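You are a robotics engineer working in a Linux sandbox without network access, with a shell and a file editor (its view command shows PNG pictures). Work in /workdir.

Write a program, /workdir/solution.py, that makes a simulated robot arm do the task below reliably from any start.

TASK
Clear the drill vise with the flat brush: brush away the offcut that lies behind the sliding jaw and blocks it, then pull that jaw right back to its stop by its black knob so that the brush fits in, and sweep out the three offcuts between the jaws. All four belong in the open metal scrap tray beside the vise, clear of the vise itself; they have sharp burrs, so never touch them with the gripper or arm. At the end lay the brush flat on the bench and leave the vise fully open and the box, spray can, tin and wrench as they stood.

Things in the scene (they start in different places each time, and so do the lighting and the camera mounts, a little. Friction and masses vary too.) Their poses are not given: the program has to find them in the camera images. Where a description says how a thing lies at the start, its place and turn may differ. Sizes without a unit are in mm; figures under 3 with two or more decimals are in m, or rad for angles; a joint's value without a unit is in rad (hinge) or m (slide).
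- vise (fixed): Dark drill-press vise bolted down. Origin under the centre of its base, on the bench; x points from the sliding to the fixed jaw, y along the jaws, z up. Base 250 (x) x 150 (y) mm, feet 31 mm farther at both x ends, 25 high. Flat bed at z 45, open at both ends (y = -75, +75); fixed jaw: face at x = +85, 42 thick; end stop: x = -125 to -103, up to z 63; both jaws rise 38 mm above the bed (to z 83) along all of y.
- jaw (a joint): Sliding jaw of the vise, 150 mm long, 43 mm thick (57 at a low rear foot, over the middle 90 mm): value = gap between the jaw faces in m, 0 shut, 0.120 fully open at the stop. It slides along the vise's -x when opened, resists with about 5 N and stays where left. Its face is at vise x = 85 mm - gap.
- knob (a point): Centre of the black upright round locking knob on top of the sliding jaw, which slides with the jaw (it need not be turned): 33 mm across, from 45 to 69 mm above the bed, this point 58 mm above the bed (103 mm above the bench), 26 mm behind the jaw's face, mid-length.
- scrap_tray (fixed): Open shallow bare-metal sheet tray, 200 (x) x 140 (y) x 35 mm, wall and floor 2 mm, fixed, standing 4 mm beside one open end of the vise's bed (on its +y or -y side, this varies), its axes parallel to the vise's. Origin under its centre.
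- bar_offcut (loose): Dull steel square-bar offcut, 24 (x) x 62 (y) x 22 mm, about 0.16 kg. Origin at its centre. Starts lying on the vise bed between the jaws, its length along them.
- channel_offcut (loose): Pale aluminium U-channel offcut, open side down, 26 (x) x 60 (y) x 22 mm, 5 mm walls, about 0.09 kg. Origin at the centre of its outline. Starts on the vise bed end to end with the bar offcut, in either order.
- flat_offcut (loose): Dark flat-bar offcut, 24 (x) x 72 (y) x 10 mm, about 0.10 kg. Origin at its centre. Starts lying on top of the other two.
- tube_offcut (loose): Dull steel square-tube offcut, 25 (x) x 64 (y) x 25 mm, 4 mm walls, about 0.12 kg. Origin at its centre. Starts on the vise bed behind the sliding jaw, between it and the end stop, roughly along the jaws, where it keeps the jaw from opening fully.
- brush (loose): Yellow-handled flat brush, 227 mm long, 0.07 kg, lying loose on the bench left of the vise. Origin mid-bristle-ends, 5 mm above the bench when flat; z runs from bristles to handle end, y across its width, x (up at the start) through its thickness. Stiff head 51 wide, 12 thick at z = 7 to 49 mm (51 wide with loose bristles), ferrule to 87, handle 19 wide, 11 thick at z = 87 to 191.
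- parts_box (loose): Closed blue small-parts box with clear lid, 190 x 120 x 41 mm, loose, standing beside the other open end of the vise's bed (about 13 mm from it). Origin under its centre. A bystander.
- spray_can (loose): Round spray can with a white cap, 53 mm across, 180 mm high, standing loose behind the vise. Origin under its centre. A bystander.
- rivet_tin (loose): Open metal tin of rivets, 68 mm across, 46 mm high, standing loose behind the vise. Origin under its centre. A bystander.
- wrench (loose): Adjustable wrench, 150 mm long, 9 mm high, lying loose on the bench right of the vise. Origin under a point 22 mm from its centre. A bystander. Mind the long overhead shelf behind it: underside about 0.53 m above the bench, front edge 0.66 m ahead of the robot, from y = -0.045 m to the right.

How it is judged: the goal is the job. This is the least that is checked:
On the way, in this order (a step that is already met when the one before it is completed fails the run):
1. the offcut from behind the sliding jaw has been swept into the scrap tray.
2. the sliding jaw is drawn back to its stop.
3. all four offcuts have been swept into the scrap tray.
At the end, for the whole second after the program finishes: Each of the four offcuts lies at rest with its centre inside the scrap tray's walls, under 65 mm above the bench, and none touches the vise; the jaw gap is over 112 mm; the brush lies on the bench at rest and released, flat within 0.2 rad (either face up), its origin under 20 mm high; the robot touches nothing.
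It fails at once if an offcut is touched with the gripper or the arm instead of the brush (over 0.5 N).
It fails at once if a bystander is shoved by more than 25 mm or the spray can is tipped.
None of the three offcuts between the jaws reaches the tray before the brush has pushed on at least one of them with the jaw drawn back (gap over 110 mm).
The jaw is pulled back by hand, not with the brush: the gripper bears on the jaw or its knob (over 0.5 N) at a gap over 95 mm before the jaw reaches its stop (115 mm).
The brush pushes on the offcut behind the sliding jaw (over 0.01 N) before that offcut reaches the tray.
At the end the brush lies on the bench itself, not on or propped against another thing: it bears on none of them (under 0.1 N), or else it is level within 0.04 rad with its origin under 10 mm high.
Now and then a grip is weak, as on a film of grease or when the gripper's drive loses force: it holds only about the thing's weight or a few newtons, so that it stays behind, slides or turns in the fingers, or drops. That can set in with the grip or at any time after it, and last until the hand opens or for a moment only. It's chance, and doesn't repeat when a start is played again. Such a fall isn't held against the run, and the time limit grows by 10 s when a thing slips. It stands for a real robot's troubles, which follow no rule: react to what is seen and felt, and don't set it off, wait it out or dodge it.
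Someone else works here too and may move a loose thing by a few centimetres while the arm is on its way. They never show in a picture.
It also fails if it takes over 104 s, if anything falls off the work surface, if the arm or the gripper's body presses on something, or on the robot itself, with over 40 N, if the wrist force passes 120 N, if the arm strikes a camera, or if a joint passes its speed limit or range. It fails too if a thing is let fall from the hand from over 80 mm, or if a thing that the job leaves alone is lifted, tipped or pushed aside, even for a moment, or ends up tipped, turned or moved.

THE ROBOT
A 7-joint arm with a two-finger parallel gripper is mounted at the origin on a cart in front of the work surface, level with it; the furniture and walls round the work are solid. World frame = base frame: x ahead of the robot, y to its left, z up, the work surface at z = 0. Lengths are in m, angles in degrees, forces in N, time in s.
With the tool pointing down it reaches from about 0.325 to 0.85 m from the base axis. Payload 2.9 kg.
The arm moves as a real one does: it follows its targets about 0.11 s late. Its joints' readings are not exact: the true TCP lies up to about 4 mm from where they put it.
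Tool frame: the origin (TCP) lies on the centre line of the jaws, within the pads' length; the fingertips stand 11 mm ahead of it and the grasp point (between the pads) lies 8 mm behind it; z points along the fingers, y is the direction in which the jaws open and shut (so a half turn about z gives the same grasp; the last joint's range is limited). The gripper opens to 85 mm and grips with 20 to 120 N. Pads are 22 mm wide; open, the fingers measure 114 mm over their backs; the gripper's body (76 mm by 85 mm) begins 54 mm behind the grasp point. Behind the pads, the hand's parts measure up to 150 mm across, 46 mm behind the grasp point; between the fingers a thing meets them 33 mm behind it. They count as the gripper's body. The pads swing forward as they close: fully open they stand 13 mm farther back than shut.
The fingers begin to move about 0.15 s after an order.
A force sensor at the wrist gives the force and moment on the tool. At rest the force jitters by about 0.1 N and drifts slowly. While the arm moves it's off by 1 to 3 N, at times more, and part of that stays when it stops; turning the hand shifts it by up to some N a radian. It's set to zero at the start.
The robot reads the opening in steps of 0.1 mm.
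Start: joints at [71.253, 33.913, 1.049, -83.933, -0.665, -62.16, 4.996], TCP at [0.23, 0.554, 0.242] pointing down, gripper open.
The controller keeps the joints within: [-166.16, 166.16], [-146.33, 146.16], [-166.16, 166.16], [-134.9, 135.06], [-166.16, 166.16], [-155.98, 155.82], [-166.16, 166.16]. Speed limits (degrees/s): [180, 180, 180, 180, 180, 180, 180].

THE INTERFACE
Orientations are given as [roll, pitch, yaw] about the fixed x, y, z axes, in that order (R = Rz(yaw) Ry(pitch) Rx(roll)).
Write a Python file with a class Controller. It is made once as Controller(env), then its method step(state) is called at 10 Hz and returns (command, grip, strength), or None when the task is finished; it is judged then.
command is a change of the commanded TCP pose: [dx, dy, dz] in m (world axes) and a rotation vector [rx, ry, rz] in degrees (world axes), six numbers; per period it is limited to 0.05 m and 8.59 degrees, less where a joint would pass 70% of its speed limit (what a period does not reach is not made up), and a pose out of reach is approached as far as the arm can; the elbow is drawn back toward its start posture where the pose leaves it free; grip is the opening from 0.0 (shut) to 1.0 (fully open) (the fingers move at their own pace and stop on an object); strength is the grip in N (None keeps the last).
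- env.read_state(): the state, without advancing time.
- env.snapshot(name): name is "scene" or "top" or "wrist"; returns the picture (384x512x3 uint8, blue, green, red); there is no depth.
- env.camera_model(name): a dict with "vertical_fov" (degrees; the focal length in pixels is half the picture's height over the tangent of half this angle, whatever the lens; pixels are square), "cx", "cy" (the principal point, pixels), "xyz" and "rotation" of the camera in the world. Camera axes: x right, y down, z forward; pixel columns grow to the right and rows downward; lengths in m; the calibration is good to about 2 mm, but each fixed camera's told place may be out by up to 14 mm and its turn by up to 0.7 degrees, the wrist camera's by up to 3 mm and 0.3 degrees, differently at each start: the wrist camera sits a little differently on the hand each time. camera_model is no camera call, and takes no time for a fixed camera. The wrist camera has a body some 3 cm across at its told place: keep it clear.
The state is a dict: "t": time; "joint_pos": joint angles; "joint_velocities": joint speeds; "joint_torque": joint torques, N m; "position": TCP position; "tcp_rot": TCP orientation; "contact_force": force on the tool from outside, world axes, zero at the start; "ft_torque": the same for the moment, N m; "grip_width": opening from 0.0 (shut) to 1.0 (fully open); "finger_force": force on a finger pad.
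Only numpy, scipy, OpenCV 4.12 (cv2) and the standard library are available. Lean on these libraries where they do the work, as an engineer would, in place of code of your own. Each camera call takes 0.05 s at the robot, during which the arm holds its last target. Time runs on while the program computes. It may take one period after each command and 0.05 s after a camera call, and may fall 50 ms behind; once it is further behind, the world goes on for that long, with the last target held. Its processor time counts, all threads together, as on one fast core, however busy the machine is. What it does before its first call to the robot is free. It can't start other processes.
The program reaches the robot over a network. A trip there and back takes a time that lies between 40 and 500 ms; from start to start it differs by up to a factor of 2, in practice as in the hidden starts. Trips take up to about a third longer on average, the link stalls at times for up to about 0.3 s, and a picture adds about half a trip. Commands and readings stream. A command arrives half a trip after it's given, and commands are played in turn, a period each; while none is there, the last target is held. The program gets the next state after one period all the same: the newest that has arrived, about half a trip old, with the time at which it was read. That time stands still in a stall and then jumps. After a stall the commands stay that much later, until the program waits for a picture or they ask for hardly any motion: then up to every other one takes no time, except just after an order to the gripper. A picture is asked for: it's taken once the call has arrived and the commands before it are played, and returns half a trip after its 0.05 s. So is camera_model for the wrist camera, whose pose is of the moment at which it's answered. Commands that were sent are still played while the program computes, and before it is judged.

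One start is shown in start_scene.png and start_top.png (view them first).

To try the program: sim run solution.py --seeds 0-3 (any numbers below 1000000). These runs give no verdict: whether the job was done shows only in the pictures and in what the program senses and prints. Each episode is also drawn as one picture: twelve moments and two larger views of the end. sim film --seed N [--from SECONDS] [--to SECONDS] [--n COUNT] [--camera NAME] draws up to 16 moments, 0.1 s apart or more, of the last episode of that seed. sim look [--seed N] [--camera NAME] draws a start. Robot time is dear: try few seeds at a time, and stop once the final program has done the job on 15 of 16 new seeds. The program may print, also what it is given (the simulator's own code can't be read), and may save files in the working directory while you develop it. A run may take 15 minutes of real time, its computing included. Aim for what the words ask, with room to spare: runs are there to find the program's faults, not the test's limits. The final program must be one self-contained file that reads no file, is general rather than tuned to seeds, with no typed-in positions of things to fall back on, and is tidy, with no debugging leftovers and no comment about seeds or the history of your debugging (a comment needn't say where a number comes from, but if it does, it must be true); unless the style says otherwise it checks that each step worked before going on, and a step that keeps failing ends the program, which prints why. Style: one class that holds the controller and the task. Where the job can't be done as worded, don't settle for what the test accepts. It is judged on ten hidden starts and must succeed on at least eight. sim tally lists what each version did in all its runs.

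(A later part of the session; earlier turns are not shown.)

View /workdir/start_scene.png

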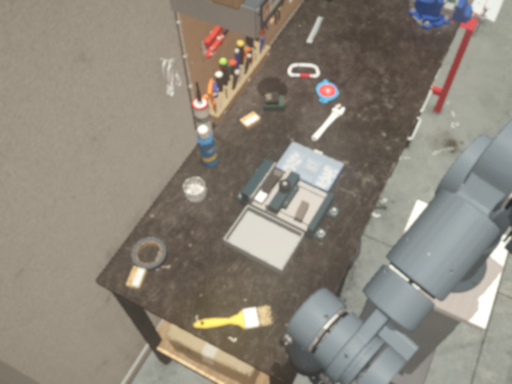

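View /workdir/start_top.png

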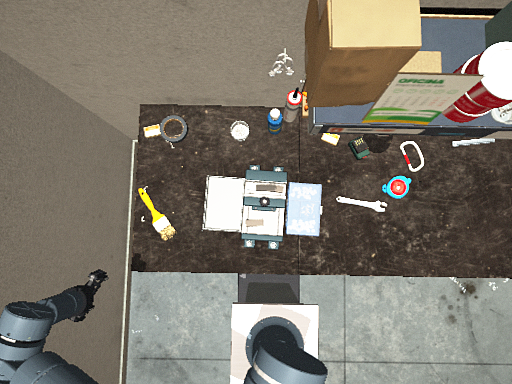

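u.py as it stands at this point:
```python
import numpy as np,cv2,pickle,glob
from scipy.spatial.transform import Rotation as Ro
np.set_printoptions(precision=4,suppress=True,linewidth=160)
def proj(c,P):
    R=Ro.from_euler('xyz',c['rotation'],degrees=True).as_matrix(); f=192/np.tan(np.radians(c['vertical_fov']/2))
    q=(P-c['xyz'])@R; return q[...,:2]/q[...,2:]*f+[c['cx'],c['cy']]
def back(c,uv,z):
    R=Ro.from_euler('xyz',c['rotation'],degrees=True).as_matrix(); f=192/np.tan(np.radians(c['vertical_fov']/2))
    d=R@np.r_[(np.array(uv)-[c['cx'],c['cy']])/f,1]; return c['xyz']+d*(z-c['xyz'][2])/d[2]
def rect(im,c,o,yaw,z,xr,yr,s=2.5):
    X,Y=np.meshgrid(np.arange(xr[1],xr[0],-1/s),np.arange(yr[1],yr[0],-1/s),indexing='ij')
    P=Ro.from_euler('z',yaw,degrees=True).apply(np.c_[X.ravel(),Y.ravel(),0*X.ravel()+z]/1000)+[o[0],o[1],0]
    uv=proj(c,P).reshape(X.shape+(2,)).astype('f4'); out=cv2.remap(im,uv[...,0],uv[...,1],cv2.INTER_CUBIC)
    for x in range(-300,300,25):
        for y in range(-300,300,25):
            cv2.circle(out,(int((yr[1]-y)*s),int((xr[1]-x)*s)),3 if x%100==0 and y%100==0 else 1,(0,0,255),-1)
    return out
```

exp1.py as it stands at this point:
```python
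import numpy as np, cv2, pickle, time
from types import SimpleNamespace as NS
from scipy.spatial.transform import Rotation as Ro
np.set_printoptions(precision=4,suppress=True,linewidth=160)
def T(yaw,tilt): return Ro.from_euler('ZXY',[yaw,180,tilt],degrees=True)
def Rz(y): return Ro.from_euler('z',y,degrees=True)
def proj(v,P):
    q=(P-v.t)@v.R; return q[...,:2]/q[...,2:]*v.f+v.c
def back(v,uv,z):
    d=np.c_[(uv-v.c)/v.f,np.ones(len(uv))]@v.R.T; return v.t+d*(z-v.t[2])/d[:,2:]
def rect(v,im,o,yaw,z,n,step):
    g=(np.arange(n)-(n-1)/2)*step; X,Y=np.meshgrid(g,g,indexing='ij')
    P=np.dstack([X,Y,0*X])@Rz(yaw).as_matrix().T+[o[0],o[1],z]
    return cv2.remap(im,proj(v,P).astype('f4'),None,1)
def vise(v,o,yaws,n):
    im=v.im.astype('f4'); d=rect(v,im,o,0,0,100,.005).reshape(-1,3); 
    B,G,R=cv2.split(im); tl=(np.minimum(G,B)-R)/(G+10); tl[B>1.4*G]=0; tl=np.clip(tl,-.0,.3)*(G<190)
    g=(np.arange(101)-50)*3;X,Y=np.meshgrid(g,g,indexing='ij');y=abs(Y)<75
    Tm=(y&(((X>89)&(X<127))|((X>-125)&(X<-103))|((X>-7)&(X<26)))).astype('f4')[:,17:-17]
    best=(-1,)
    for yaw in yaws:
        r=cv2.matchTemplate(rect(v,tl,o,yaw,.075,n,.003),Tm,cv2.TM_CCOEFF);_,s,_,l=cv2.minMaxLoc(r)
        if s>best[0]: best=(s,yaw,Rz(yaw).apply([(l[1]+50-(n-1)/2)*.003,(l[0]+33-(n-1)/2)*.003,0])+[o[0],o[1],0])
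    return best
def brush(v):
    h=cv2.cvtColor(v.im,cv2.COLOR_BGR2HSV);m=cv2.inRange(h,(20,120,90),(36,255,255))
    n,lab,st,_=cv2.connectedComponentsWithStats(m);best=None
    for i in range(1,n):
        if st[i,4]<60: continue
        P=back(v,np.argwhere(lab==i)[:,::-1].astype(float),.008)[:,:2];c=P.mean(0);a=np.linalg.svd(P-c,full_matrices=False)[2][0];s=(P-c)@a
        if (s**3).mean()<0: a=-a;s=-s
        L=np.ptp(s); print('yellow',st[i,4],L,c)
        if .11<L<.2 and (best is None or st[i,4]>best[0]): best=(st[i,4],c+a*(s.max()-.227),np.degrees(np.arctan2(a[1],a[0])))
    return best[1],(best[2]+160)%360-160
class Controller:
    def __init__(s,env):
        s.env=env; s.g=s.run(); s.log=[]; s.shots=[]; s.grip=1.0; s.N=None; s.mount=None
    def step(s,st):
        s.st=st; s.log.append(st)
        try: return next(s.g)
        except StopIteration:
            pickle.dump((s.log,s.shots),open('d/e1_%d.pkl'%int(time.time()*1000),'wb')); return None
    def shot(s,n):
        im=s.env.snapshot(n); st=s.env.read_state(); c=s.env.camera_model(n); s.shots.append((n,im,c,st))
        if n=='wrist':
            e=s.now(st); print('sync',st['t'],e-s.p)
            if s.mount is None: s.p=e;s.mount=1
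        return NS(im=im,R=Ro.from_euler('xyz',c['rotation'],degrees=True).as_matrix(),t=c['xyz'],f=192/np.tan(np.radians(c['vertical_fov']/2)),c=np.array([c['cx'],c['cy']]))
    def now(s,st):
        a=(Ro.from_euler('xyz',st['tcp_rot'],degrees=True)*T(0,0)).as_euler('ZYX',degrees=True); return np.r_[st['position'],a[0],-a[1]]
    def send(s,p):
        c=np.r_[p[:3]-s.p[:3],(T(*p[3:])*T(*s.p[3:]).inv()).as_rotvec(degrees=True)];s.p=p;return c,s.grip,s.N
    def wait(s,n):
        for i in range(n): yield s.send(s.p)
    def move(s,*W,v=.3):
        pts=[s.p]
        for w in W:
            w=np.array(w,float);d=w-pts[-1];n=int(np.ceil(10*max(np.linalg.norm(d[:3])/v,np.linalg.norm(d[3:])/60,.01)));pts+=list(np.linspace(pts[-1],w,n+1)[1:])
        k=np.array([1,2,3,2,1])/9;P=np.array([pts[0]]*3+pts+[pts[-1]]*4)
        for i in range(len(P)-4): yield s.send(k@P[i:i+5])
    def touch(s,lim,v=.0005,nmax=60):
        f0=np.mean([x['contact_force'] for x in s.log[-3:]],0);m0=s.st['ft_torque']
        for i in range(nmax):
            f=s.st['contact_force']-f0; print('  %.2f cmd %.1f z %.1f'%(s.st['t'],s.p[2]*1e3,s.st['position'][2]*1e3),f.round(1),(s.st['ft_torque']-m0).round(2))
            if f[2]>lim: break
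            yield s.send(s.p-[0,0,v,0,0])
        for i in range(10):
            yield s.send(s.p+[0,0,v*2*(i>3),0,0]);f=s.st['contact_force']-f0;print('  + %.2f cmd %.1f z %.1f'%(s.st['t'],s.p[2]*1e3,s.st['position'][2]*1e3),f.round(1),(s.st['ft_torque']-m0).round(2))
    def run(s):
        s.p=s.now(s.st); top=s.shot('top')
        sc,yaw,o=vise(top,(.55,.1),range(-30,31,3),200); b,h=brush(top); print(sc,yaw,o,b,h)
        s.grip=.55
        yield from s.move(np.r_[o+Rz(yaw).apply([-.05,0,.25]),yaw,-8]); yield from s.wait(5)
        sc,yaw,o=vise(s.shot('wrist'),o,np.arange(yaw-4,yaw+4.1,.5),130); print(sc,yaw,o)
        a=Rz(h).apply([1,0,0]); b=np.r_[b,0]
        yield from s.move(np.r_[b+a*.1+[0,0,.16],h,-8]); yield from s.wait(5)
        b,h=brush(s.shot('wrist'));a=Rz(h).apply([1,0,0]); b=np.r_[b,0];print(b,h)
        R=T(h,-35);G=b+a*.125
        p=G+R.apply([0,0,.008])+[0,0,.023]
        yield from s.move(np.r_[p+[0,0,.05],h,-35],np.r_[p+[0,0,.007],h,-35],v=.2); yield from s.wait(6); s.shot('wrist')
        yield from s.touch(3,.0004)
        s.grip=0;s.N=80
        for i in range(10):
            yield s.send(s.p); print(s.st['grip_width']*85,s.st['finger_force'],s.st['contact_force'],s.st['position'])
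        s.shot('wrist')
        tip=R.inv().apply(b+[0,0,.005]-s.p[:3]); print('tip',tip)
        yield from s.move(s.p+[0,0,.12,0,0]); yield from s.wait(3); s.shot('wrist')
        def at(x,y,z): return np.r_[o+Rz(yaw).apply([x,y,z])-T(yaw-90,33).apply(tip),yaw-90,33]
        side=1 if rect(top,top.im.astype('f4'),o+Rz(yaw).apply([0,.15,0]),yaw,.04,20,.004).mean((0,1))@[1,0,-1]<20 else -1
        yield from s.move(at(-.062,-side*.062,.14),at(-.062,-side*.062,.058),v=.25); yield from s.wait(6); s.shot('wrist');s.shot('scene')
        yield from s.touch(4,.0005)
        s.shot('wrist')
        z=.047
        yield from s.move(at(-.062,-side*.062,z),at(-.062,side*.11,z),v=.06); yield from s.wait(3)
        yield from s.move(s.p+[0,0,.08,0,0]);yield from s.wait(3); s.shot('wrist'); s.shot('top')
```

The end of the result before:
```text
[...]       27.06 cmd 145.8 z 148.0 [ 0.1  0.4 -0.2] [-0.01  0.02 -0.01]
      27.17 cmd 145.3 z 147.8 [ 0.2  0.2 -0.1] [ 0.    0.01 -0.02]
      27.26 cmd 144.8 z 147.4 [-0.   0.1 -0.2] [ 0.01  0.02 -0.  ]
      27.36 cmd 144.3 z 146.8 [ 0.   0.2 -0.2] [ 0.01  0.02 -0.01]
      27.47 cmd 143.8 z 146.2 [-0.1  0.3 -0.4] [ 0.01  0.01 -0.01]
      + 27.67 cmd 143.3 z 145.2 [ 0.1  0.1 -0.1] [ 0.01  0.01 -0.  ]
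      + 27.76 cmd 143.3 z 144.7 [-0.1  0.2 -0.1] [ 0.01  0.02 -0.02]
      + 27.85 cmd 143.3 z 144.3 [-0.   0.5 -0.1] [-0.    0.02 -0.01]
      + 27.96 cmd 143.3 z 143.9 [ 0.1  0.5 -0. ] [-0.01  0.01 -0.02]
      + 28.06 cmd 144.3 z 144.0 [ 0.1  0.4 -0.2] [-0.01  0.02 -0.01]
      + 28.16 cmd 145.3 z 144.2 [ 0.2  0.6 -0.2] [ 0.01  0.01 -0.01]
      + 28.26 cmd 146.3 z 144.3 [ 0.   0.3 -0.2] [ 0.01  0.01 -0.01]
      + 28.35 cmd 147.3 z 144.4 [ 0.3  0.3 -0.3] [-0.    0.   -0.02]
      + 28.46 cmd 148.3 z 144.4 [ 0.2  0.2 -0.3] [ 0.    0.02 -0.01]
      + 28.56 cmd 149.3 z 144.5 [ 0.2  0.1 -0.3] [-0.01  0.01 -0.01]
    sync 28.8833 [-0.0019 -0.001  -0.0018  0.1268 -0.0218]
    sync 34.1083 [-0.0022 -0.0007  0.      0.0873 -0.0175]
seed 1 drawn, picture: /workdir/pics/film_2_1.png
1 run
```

```bash
cd /workdir; cat > show.py <<'E'
import sys
from u import *
log,sh=pickle.load(open(sorted(glob.glob('d/e1*'))[int(sys.argv[1])],'rb'))
im=[s[1] for s in sh]
while len(im)%4: im.append(im[0]*0)
cv2.imwrite('m.png',np.vstack([np.hstack(im[k:k+4]) for k in range(0,len(im),4)]))
E
python3 show.py -1
```

View /workdir/m.png

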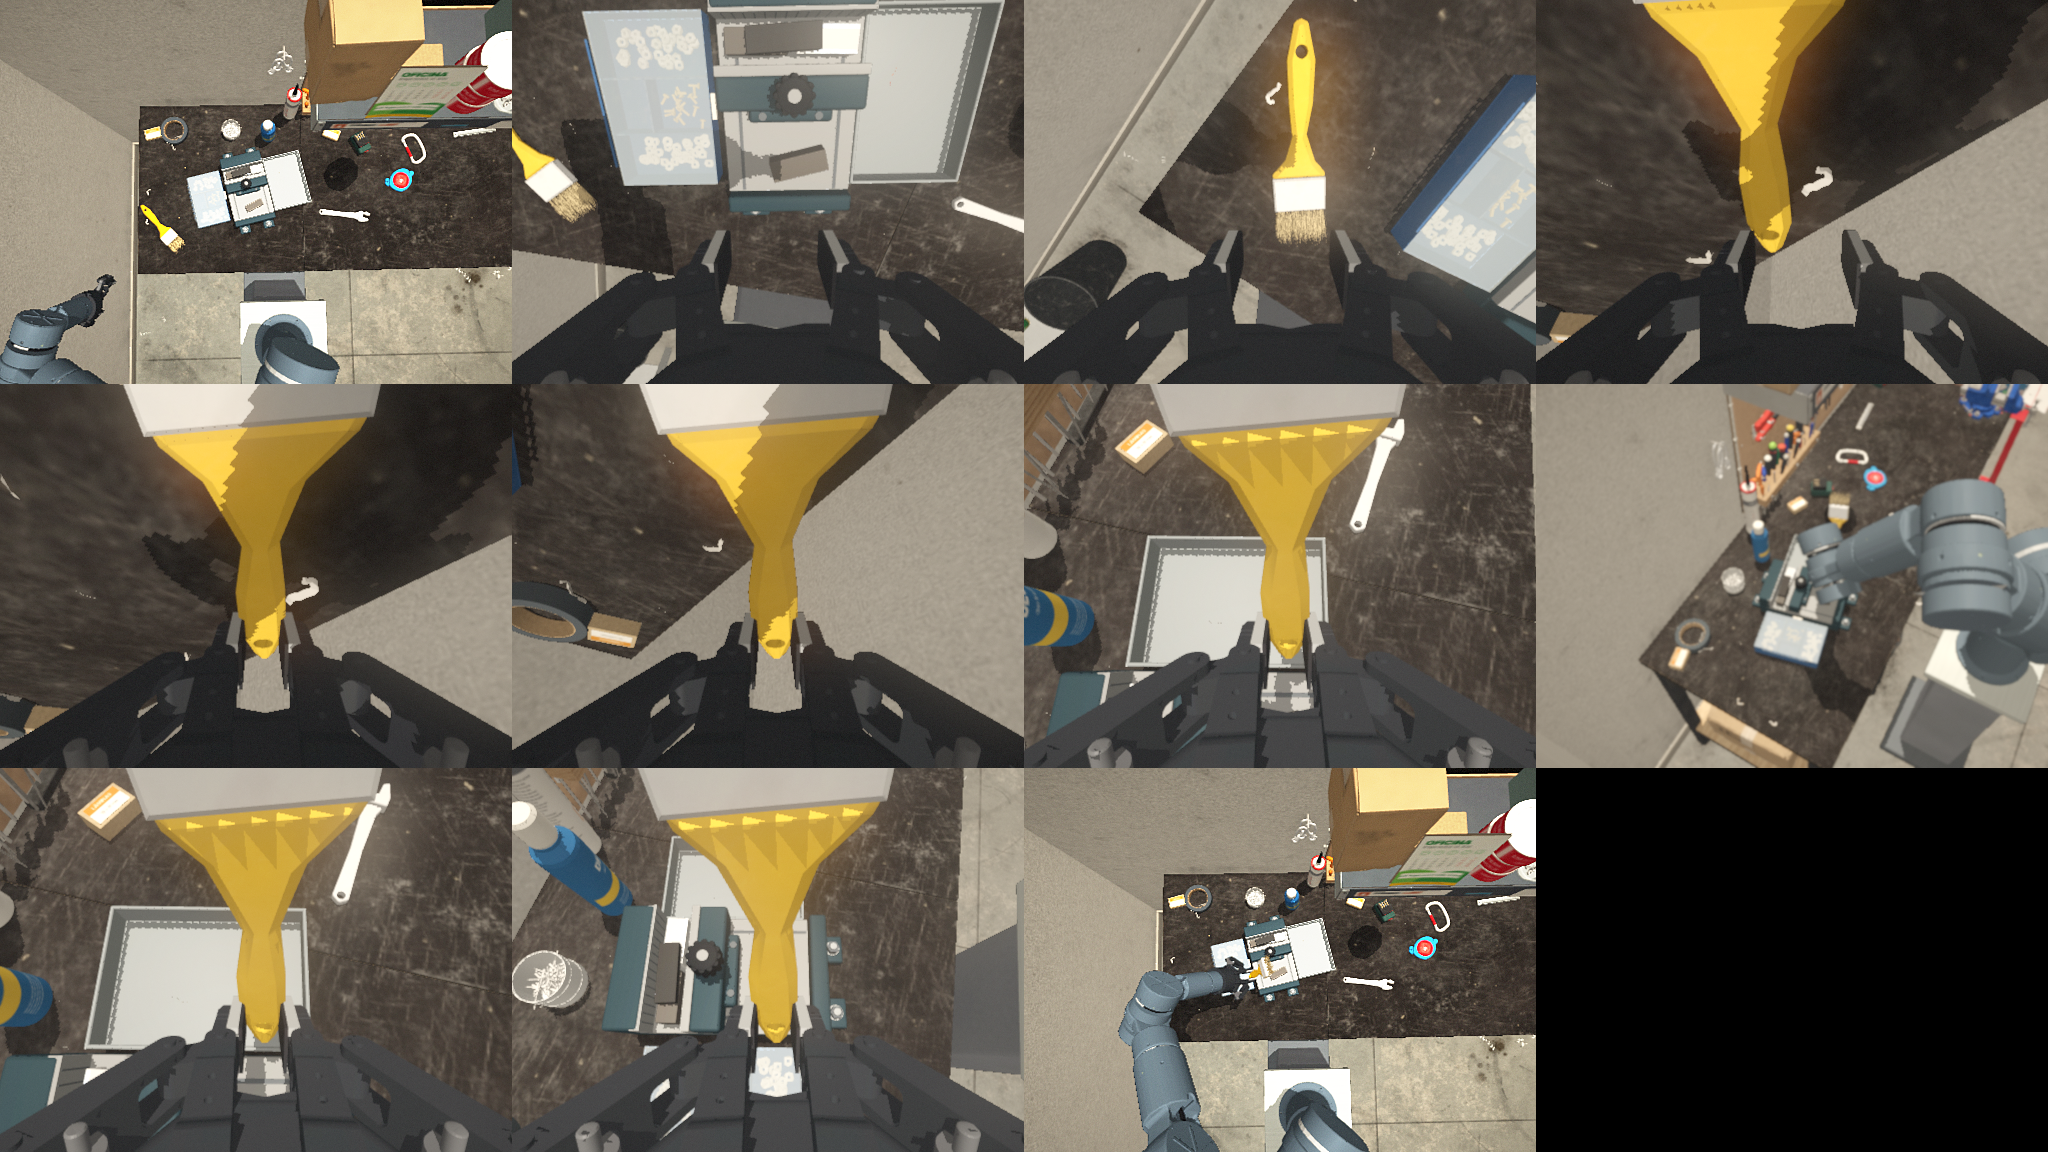

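```bash
cd /workdir; python3 - <<'E'
s=open('exp1.py').read()
s=s.replace("if (s**3).mean()<0: a=-a;s=-s","w=abs((P-c)@[-a[1],a[0]])\n        if w[s>s.max()-.03].max()>w[s<s.min()+.03].max(): a=-a;s=-s")
s=s.replace("[-.05,0,.25]),yaw,-8]","[0,0,.26]),yaw,0]").replace("b+a*.1+[0,0,.16],h,-8]","b+a*.1+[0,0,.15],h,0]")
s=s.replace("side=1 if rect(top,top.im.astype('f4'),o+Rz(yaw).apply([0,.15,0]),yaw,.04,20,.004).mean((0,1))@[1,0,-1]<20 else -1","side=min((1,-1),key=lambda k:rect(top,top.im.astype('f4'),o+Rz(yaw).apply([0,k*.15,0]),yaw,.04,20,.004).mean((0,1))@[1,0,-1])")
s=s.replace("p+[0,0,.007],h","p+[0,0,.002],h").replace("yield from s.touch(3,.0004)","yield from s.touch(2,.0006)").replace("s.p+[0,0,v*2*(i>3),0,0]","s.p+[0,0,v*2*(i<3),0,0]")
s=s.replace("s.p+[0,0,.08,0,0]);yield from s.wait(3); s.shot('wrist'); s.shot('top')","""s.p+[0,0,.08,0,0]);yield from s.wait(3); s.shot('wrist'); s.shot('top')
        yield from s.move(np.r_[o+Rz(yaw).apply([.02,0,.26]),yaw-90,0]); yield from s.wait(5); s.shot('wrist')""")
open('exp1.py','w').write(s)
E
sim run exp1.py --seeds 20 | cut -c1-150; python3 show.py -1
```

View /workdir/m.png

```text
seed 20: ran (32.26 s, 0.15 s of it while the program computed)
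  peaks (forces smoothed over 0.04 s; joint_speed as a share of its limit): {'wrist_N': 50.3, 'joint_speed': 0.4}; upsets: ['brush was moved 26 mm at 
  printed:
    yellow 154 0.2616275991347162 [ 0.8421 -0.4891]
    yellow 218 0.14187355982228464 [0.4335 0.4177]
    224.61024475097656 0 [0.4915 0.1285 0.    ] [0.2972 0.3629] 21.921571692714537
    sync 3.175 [ 0.0038  0.0035  0.0007 -0.0288  0.2756]
    140.4741973876953 0.5 [0.4959 0.142  0.    ]
    sync 5.6083 [-0.0021 -0.0006  0.0016  0.0333  0.085 ]
    yellow 3675 0.1426728159426543 [0.4174 0.4491]
    [0.2776 0.392  0.    ] 22.1825590807035
    sync 7.8667 [ 0.0006  0.0008  0.0028 -0.0369  0.3877]
      7.62 cmd 18.4 z 21.6 [ 0.  -0.1 -0.2] [0. 0. 0.]
      8.09 cmd 17.8 z 20.7 [-0.3  0.2  0.1] [-0.02 -0.   -0.01]
      8.18 cmd 17.2 z 20.6 [0.  0.2 0. ] [ 0.02  0.01 -0.  ]
      8.29 cmd 16.6 z 19.8 [0.  0.1 0.3] [-0.    0.   -0.01]
      8.39 cmd 16.0 z 18.5 [-0.3  0.5  0.1] [ 0.01  0.   -0.03]
      8.48 cmd 15.4 z 18.0 [ 0.1 -0.2  0.1] [-0.01 -0.01 -0.02]
      8.58 cmd 14.8 z 17.8 [-0.3 -0.1 -0.1] [-0.01  0.   -0.02]
      8.68 cmd 14.2 z 17.5 [-0.1  0.  -0. ] [-0.01 -0.01  0.  ]
      8.77 cmd 13.6 z 16.9 [-0.3 -0.2 -0.2] [-0.01 -0.01 -0.01]
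      8.88 cmd 13.0 z 16.0 [-0.3  0.1  0.2] [-0.    0.01 -0.01]
      8.98 cmd 12.4 z 15.6 [-0.2 -0.1  0.2] [-0.    0.01 -0.  ]
      9.07 cmd 11.8 z 15.1 [-0.2  0.1  0. ] [-0.    0.02 -0.  ]
      9.18 cmd 11.2 z 14.3 [-0.4  0.3 -0.2] [ 0.01 -0.01 -0.  ]
      9.29 cmd 10.6 z 13.6 [-0.1  0.2  0.1] [ 0.   -0.01  0.01]
      9.38 cmd 10.0 z 13.2 [-0.3  0.2  0.3] [-0.01  0.01 -0.  ]
      9.49 cmd 9.4 z 12.7 [0.  0.1 0.2] [-0.01  0.    0.  ]
      9.58 cmd 8.8 z 12.1 [-0.2 -0.2  0.4] [-0.01 -0.01  0.02]
      9.68 cmd 8.2 z 11.6 [-0.6 -0.5  4. ] [-0.27  0.54  0.05]
      + 9.79 cmd 9.4 z 11.5 [-0.5 -0.1  8.2] [-0.36  0.92  0.02]
      + 9.88 cmd 10.6 z 11.5 [-0.2  0.2 11.3] [-0.46  1.22 -0.01]
      + 9.97 cmd 11.8 z 11.5 [-0.5 -0.3 11.4] [-0.54  1.24  0.04]
      + 10.09 cmd 11.8 z 11.4 [ 1.2  0.6 12.7] [-0.42  1.15 -0.  ]
      + 10.19 cmd 11.8 z 11.4 [ 2.7  1.8 14. ] [-0.26  0.98 -0.04]
      + 10.29 cmd 11.8 z 11.4 [ 2.9  1.8 14.3] [-0.27  1.01 -0.06]
      + 10.38 cmd 11.8 z 11.4 [ 2.9  2.1 15. ] [-0.27  1.02 -0.05]
      + 10.49 cmd 11.8 z 11.4 [ 3.1  2.2 15.5] [-0.27  1.06 -0.06]
      + 10.59 cmd 11.8 z 11.4 [ 3.3  2.2 16.1] [-0.25  1.1  -0.05]
      + 10.68 cmd 11.8 z 11.3 [ 3.5  2.5 16.5] [-0.27  1.13 -0.07]
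    46.791803278688526 8.452386148273945 [ 4.6798  2.5092 16.4586] [0.3874 0.4365 0.0113]
    46.791803278688526 8.662718832492828 [ 4.7283  2.5527 16.9456] [0.3874 0.4365 0.0113]
    45.48395784543325 10.041676685214043 [ 5.2724  2.6959 18.8581] [0.3875 0.4366 0.0114]
    29.935128805620607 13.100138492882252 [ 3.7369  0.924  29.4893] [0.3882 0.437  0.0127]
    17.728571428571428 56.060734167695045 [ 7.0404  1.9562 42.121 ] [0.3887 0.4367 0.0133]
    16.420725995316158 99.16122147522401 [10.4143  2.5669 46.951 ] [0.3887 0.4364 0.0134]
    16.420725995316158 99.49853320489638 [ 9.4039  4.2817 48.4439] [0.3888 0.4364 0.0135]
    16.420725995316158 99.50353259802796 [10.4094  3.4824 48.3744] [0.3888 0.4364 0.0134]
    16.420725995316158 99.56438110093586 [ 9.5025  3.0692 48.6764] [0.3888 0.4364 0.0135]
    16.420725995316158 99.61054449900985 [ 8.8451  3.1201 48.8799] [0.3888 0.4364 0.0134]
    sync 11.9083 [-0.0003 -0.0011  0.0016 -0.1976  0.0509]
    tip [-0.0947  0.      0.0747]
    sync 13.4083 [-0.0023 -0.0016 -0.0004 -0.0689 -0.0772]
    sync 17.3833 [-0.0014 -0.0008  0.0018 -0.0286  0.0564]
      17.12 cmd 172.2 z 172.5 [0.  0.1 0.2] [0. 0. 0.]
      17.81 cmd 171.7 z 174.0 [-0.   0.1  0. ] [-0.01  0.01 -0.01]
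      17.93 cmd 171.2 z 174.0 [-0.1 -0.2  0.2] [-0.03  0.02 -0.02]
      18.02 cmd 170.7 z 172.9 [-0.3 -0.2 -0.2] [ 0.01  0.02 -0.01]
      18.12 cmd 170.2 z 172.5 [-0.2  0.1 -0. ] [-0.01  0.01 -0.01]
      18.23 cmd 169.7 z 172.5 [0.1 0.1 0.1] [-0.   -0.   -0.01]
      18.32 cmd 169.2 z 172.3 [-0.1  0.   0. ] [-0.01  0.   -0.  ]
      18.43 cmd 168.7 z 171.9 [-0.4 -0.   0.2] [-0.02  0.02 -0.02]
      18.51 cmd 168.2 z 171.1 [0.1 0.2 0.1] [ 0.01 -0.02  0.  ]
      18.62 cmd 167.7 z 170.5 [0.2 0.3 0.2] [0.   0.01 0.  ]
      18.72 cmd 167.2 z 170.2 [ 0.  -0.   0.3] [-0.    0.   -0.01]
      18.82 cmd 166.7 z 169.7 [-0.1  0.1  0.2] [ 0.01  0.   -0.01]
      18.92 cmd 166.2 z 169.0 [ 0.4  0.4 -0.1] [ 0.03 -0.02 -0.01]
      19.02 cmd 165.7 z 168.5 [ 0.4  0.2 -0.1] [ 0.01  0.   -0.01]
      19.11 cmd 165.2 z 168.2 [0.1 0.1 0. ] [-0.01 -0.01 -0.01]
      19.22 cmd 164.7 z 167.7 [0.3 0.2 0. ] [-0.   -0.01 -0.02]
      19.32 cmd 164.2 z 167.3 [0.3 0.1 0.2] [-0.    0.01 -0.01]
      19.43 cmd 163.7 z 166.4 [0.4 0.4 0.1] [ 0.01 -0.02 -0.  ]
      19.51 cmd 163.2 z 166.1 [0.  0.3 0.1] [ 0.01 -0.01 -0.  ]
      19.60 cmd 162.7 z 165.7 [0.3 0.3 0.2] [-0.01  0.01 -0.02]
      19.73 cmd 162.2 z 165.2 [0.2 0.4 0.1] [-0.   -0.   -0.01]
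      19.82 cmd 161.7 z 164.8 [-0.1  0.1  0.3] [-0.02  0.02 -0.01]
      19.92 cmd 161.2 z 164.0 [0.3 0.4 0.1] [ 0.01 -0.01  0.  ]
      20.01 cmd 160.7 z 163.6 [0.1 0.3 0. ] [-0.01 -0.01 -0.  ]
      20.12 cmd 160.2 z 163.1 [ 0.   0.2 -0. ] [ 0.01  0.01 -0.01]
      20.22 cmd 159.7 z 162.7 [-0.1  0.3 -0. ] [-0.01  0.02 -0.01]
      20.32 cmd 159.2 z 162.1 [-0.1  0.5  0.3] [-0.01  0.02 -0.01]
      20.42 cmd 158.7 z 161.5 [-0.3  0.3  0. ] [-0.02  0.01 -0.01]
      20.52 cmd 158.2 z 161.1 [-0.1  0.2  0.1] [ 0.    0.01 -0.01]
      20.62 cmd 157.7 z 160.7 [-0.   0.1  0.1] [0.   0.01 0.01]
      20.71 cmd 157.2 z 160.3 [-0.1  0.  -0. ] [-0.01  0.01 -0.  ]
      20.82 cmd 156.7 z 159.4 [-0.   0.4 -0. ] [-0.   -0.01 -0.01]
      20.91 cmd 156.2 z 159.1 [-0.3 -0.  -0.1] [-0.    0.01 -0.01]
      21.02 cmd 155.7 z 158.6 [ 0.1 -0.1  0.1] [ 0.01 -0.   -0.01]
      21.12 cmd 155.2 z 158.2 [ 0.2  0.2 -0.1] [ 0. -0. -0.]
      21.22 cmd 154.7 z 157.6 [-0.2 -0.1 -0.3] [-0.01  0.01 -0.  ]
      21.32 cmd 154.2 z 157.0 [-0.   0.2  0.1] [-0.01  0.01 -0.  ]
      21.42 cmd 153.7 z 156.6 [-0.1  0.1  0. ] [-0.  0.  0.]
      21.52 cmd 153.2 z 156.3 [-0.2  0.3 -0.3] [-0.    0.01 -0.02]
      21.62 cmd 152.7 z 155.7 [-0.   0.2 -0.2] [-0.01 -0.   -0.01]
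      21.73 cmd 152.2 z 155.0 [-0.2  0.2 -0.1] [-0.01  0.    0.  ]
      21.81 cmd 151.7 z 154.7 [-0.1  0.2  0. ] [-0.01  0.01 -0.01]
      21.92 cmd 151.2 z 154.2 [-0.2  0.   0.2] [-0.02 -0.01 -0.01]
      22.02 cmd 150.7 z 154.0 [-0.3 -0.1  1.8] [-0.18 -0.01 -0.01]
      22.12 cmd 150.2 z 153.6 [-0.7 -0.5  5.6] [-0.68  0.12 -0.07]
      + 22.22 cmd 151.2 z 153.4 [-1.1 -1.   8.2] [-1.01  0.14 -0.1 ]
      + 22.32 cmd 152.2 z 153.3 [-1.2 -1.4  9.8] [-1.24  0.17 -0.12]
      + 22.42 cmd 153.2 z 153.2 [-1.5 -1.4 10.1] [-1.26  0.23 -0.14]
      + 22.52 cmd 153.2 z 153.6 [-0.6 -0.5  5. ] [-0.59  0.09 -0.07]
      + 22.61 cmd 153.2 z 153.9 [-0.   0.   1.8] [-0.2   0.03 -0.03]
      + 22.71 cmd 153.2 z 154.1 [-0.   0.3 -0.1] [-0.    0.01 -0.01]
      + 22.82 cmd 153.2 z 154.1 [0.2 0.1 0.1] [-0.01  0.01 -0.01]
      + 22.93 cmd 153.2 z 154.0 [0.2 0.1 0.2] [-0.03 -0.01 -0.01]
      + 23.02 cmd 153.2 z 153.9 [0.1 0.2 0.4] [-0.03  0.    0.  ]
      + 23.12 cmd 153.2 z 154.1 [ 0.4  0.4 -0. ] [-0.   -0.01 -0.01]
    sync 23.3667 [-0.0014 -0.0007  0.0015 -0.0271  0.0488]
    sync 28.5583 [-0.002  -0.0029  0.0023 -0.1926  0.1358]
    sync 30.7833 [-0.0017 -0.0002  0.0019  0.0431  0.0088]
seed 20 drawn, picture: /workdir/pics/film_3_20.png
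1 run
```

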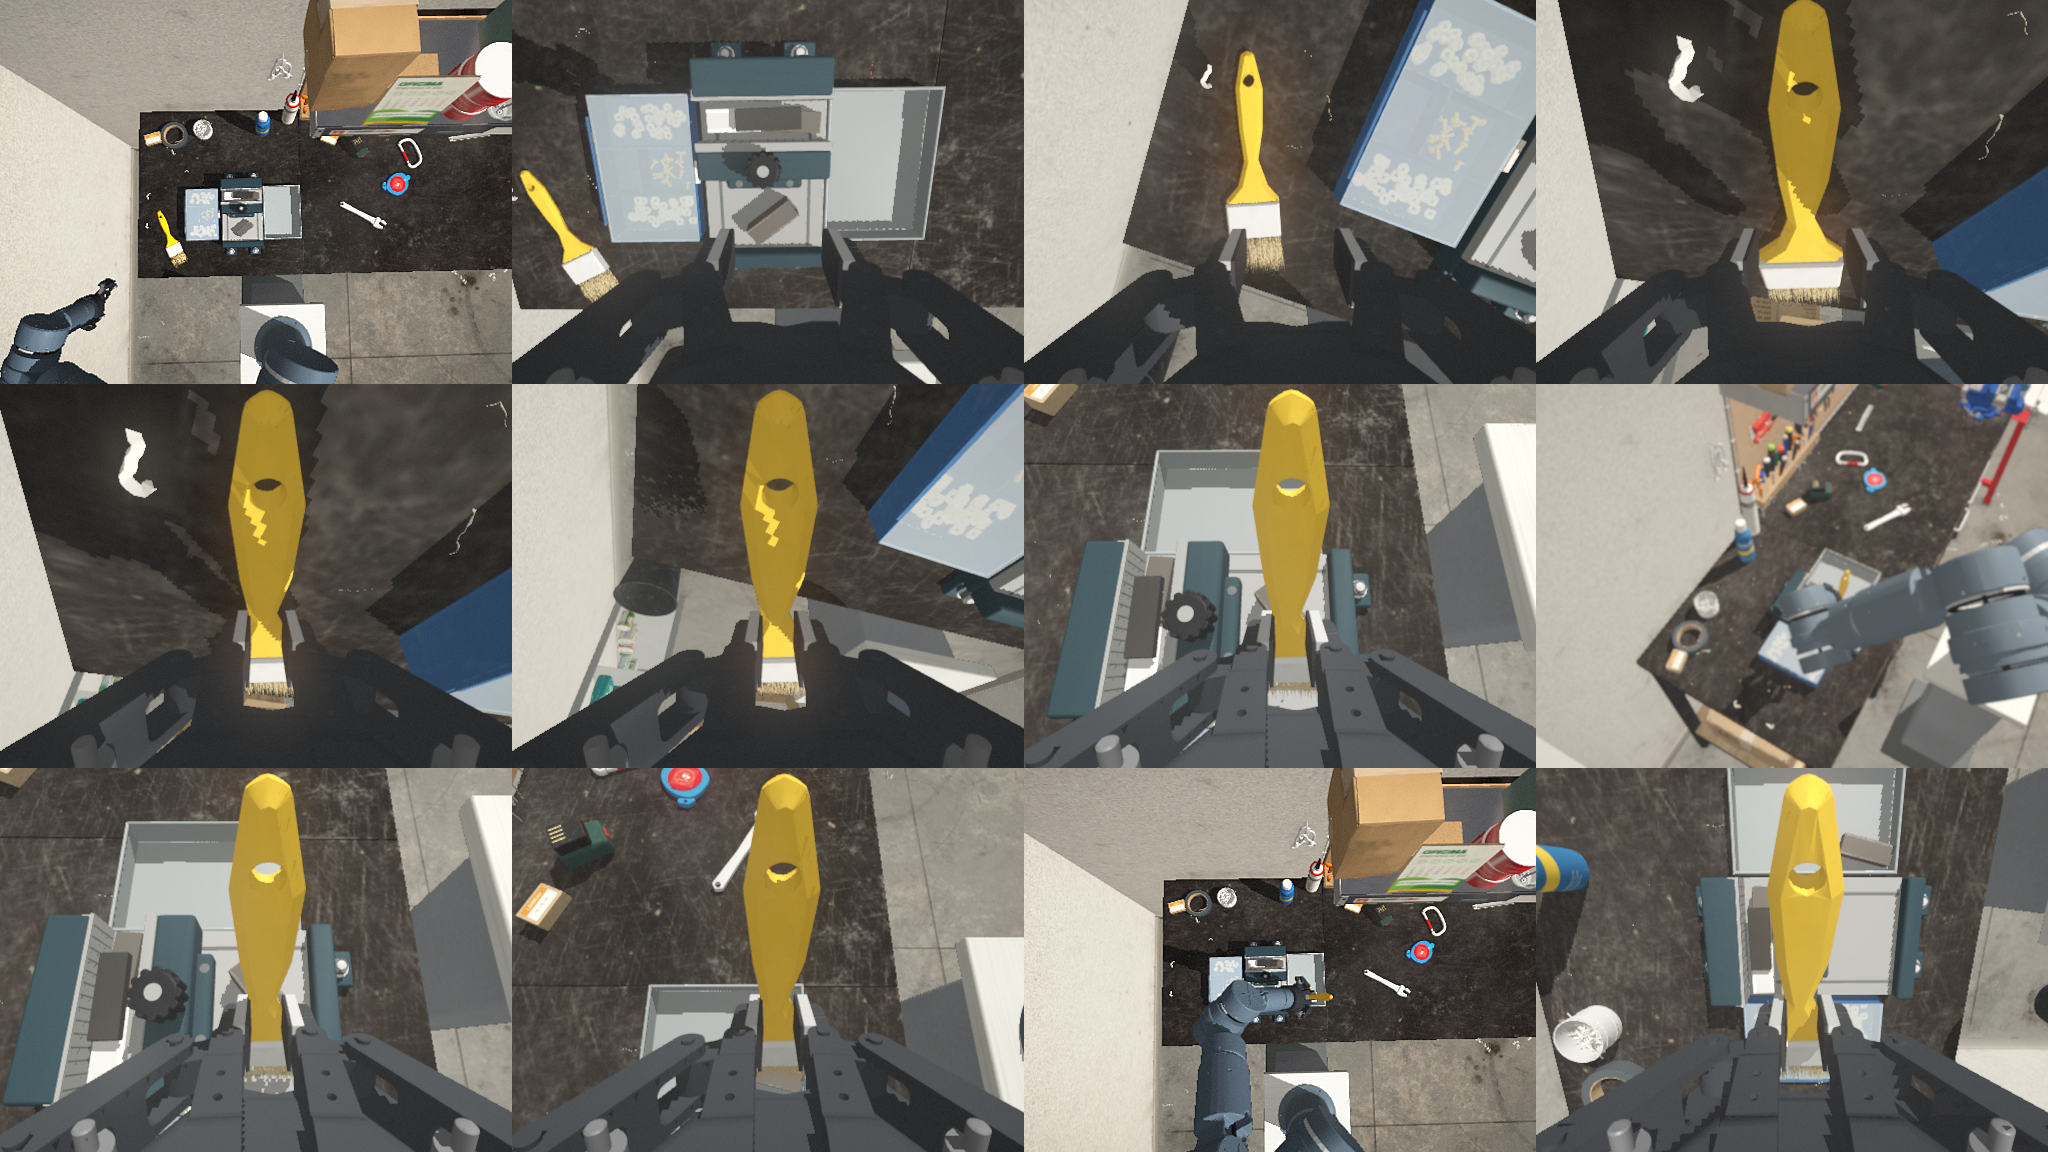

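```bash
cd /workdir; cat > meas.py <<'E'
from u import *
fs=sorted(glob.glob('d/e1*'))
ims=[]
for f,b,h in ((fs[0],None,None),(fs[1],(.2776,.392),22.18)):
    log,sh=pickle.load(open(f,'rb')); n,im,c,st=sh[2]
    if b is None: b=(.5755-.309*np.cos(np.radians(41)),.5836-.309*np.sin(np.radians(41)));h=41.02
    ims.append(rect(im,c,b,h,7,(-20,240),(-50,50),4))
    r=ims[-1]; m=cv2.inRange(cv2.cvtColor(r,40),(20,100,90),(36,255,255))
    for s in list(range(78,132,3))+list(range(135,232,6)):
        k=np.nonzero(m[(240-s)*4])[0]
        if len(k): print(s,(k.max()-k.min()+1)/8,50-(k.max()+k.min())/8,end=' | ')
    print()
log,sh=pickle.load(open(fs[1],'rb'))
a=np.hstack(ims+[rect(sh[1][1],sh[1][2],(.4959,.142),.5,z,(-173.25,173.3),(-110,110),3)[:1040] for z in (45,83)])
cv2.imwrite('m.png',a)
E
python3 meas.py
```

View /workdir/m.png

```text
84 24.875 2.5 | 87 26.75 -0.125 | 90 24.625 -1.25 | 93 22.25 -0.875 | 96 19.5 -1.375 | 99 17.0 -0.875 | 102 14.75 -1.125 | 105 13.875 -1.0 | 108 12.875 -1.0 | 111 12.0 -0.875 | 114 11.0 -0.625 | 117 10.125 -0.75 | 120 9.125 -0.5 | 123 8.375 -0.5 | 126 7.5 -0.125 | 129 7.75 0.375 | 135 8.625 0.25 | 141 9.625 -0.25 | 147 10.25 -0.125 | 153 11.125 -0.25 | 159 11.625 -0.5 | 165 11.875 -0.5 | 171 12.125 -0.25 | 177 12.375 -0.25 | 183 12.5 -0.125 | 189 12.625 0.0 | 195 12.375 0.0 | 201 11.125 0.0 | 207 9.625 0.25 | 213 8.25 0.125 | 219 6.75 0.375 | 
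84 7.375 19.75 | 87 27.125 0.25 | 90 26.25 -0.375 | 93 24.0 -0.875 | 96 21.25 -1.125 | 99 18.625 -1.0 | 102 16.375 -1.0 | 105 14.75 -0.625 | 108 13.625 -0.5 | 111 12.75 -0.375 | 114 12.0 -0.375 | 117 10.875 -0.25 | 120 10.0 -0.125 | 123 9.25 -0.125 | 126 8.125 0.0 | 129 7.625 0.5 | 135 8.375 0.5 | 141 9.125 0.25 | 147 9.875 0.0 | 153 10.75 -0.125 | 159 11.625 -0.25 | 165 11.75 -0.375 | 171 12.0 -0.125 | 177 12.375 0.0 | 183 12.375 0.0 | 189 12.625 0.0 | 195 12.875 0.0 | 201 11.625 0.5 | 207 10.25 0.375 | 213 8.875 0.5 | 219 7.625 0.5 | 225 5.125 0.5 |
```

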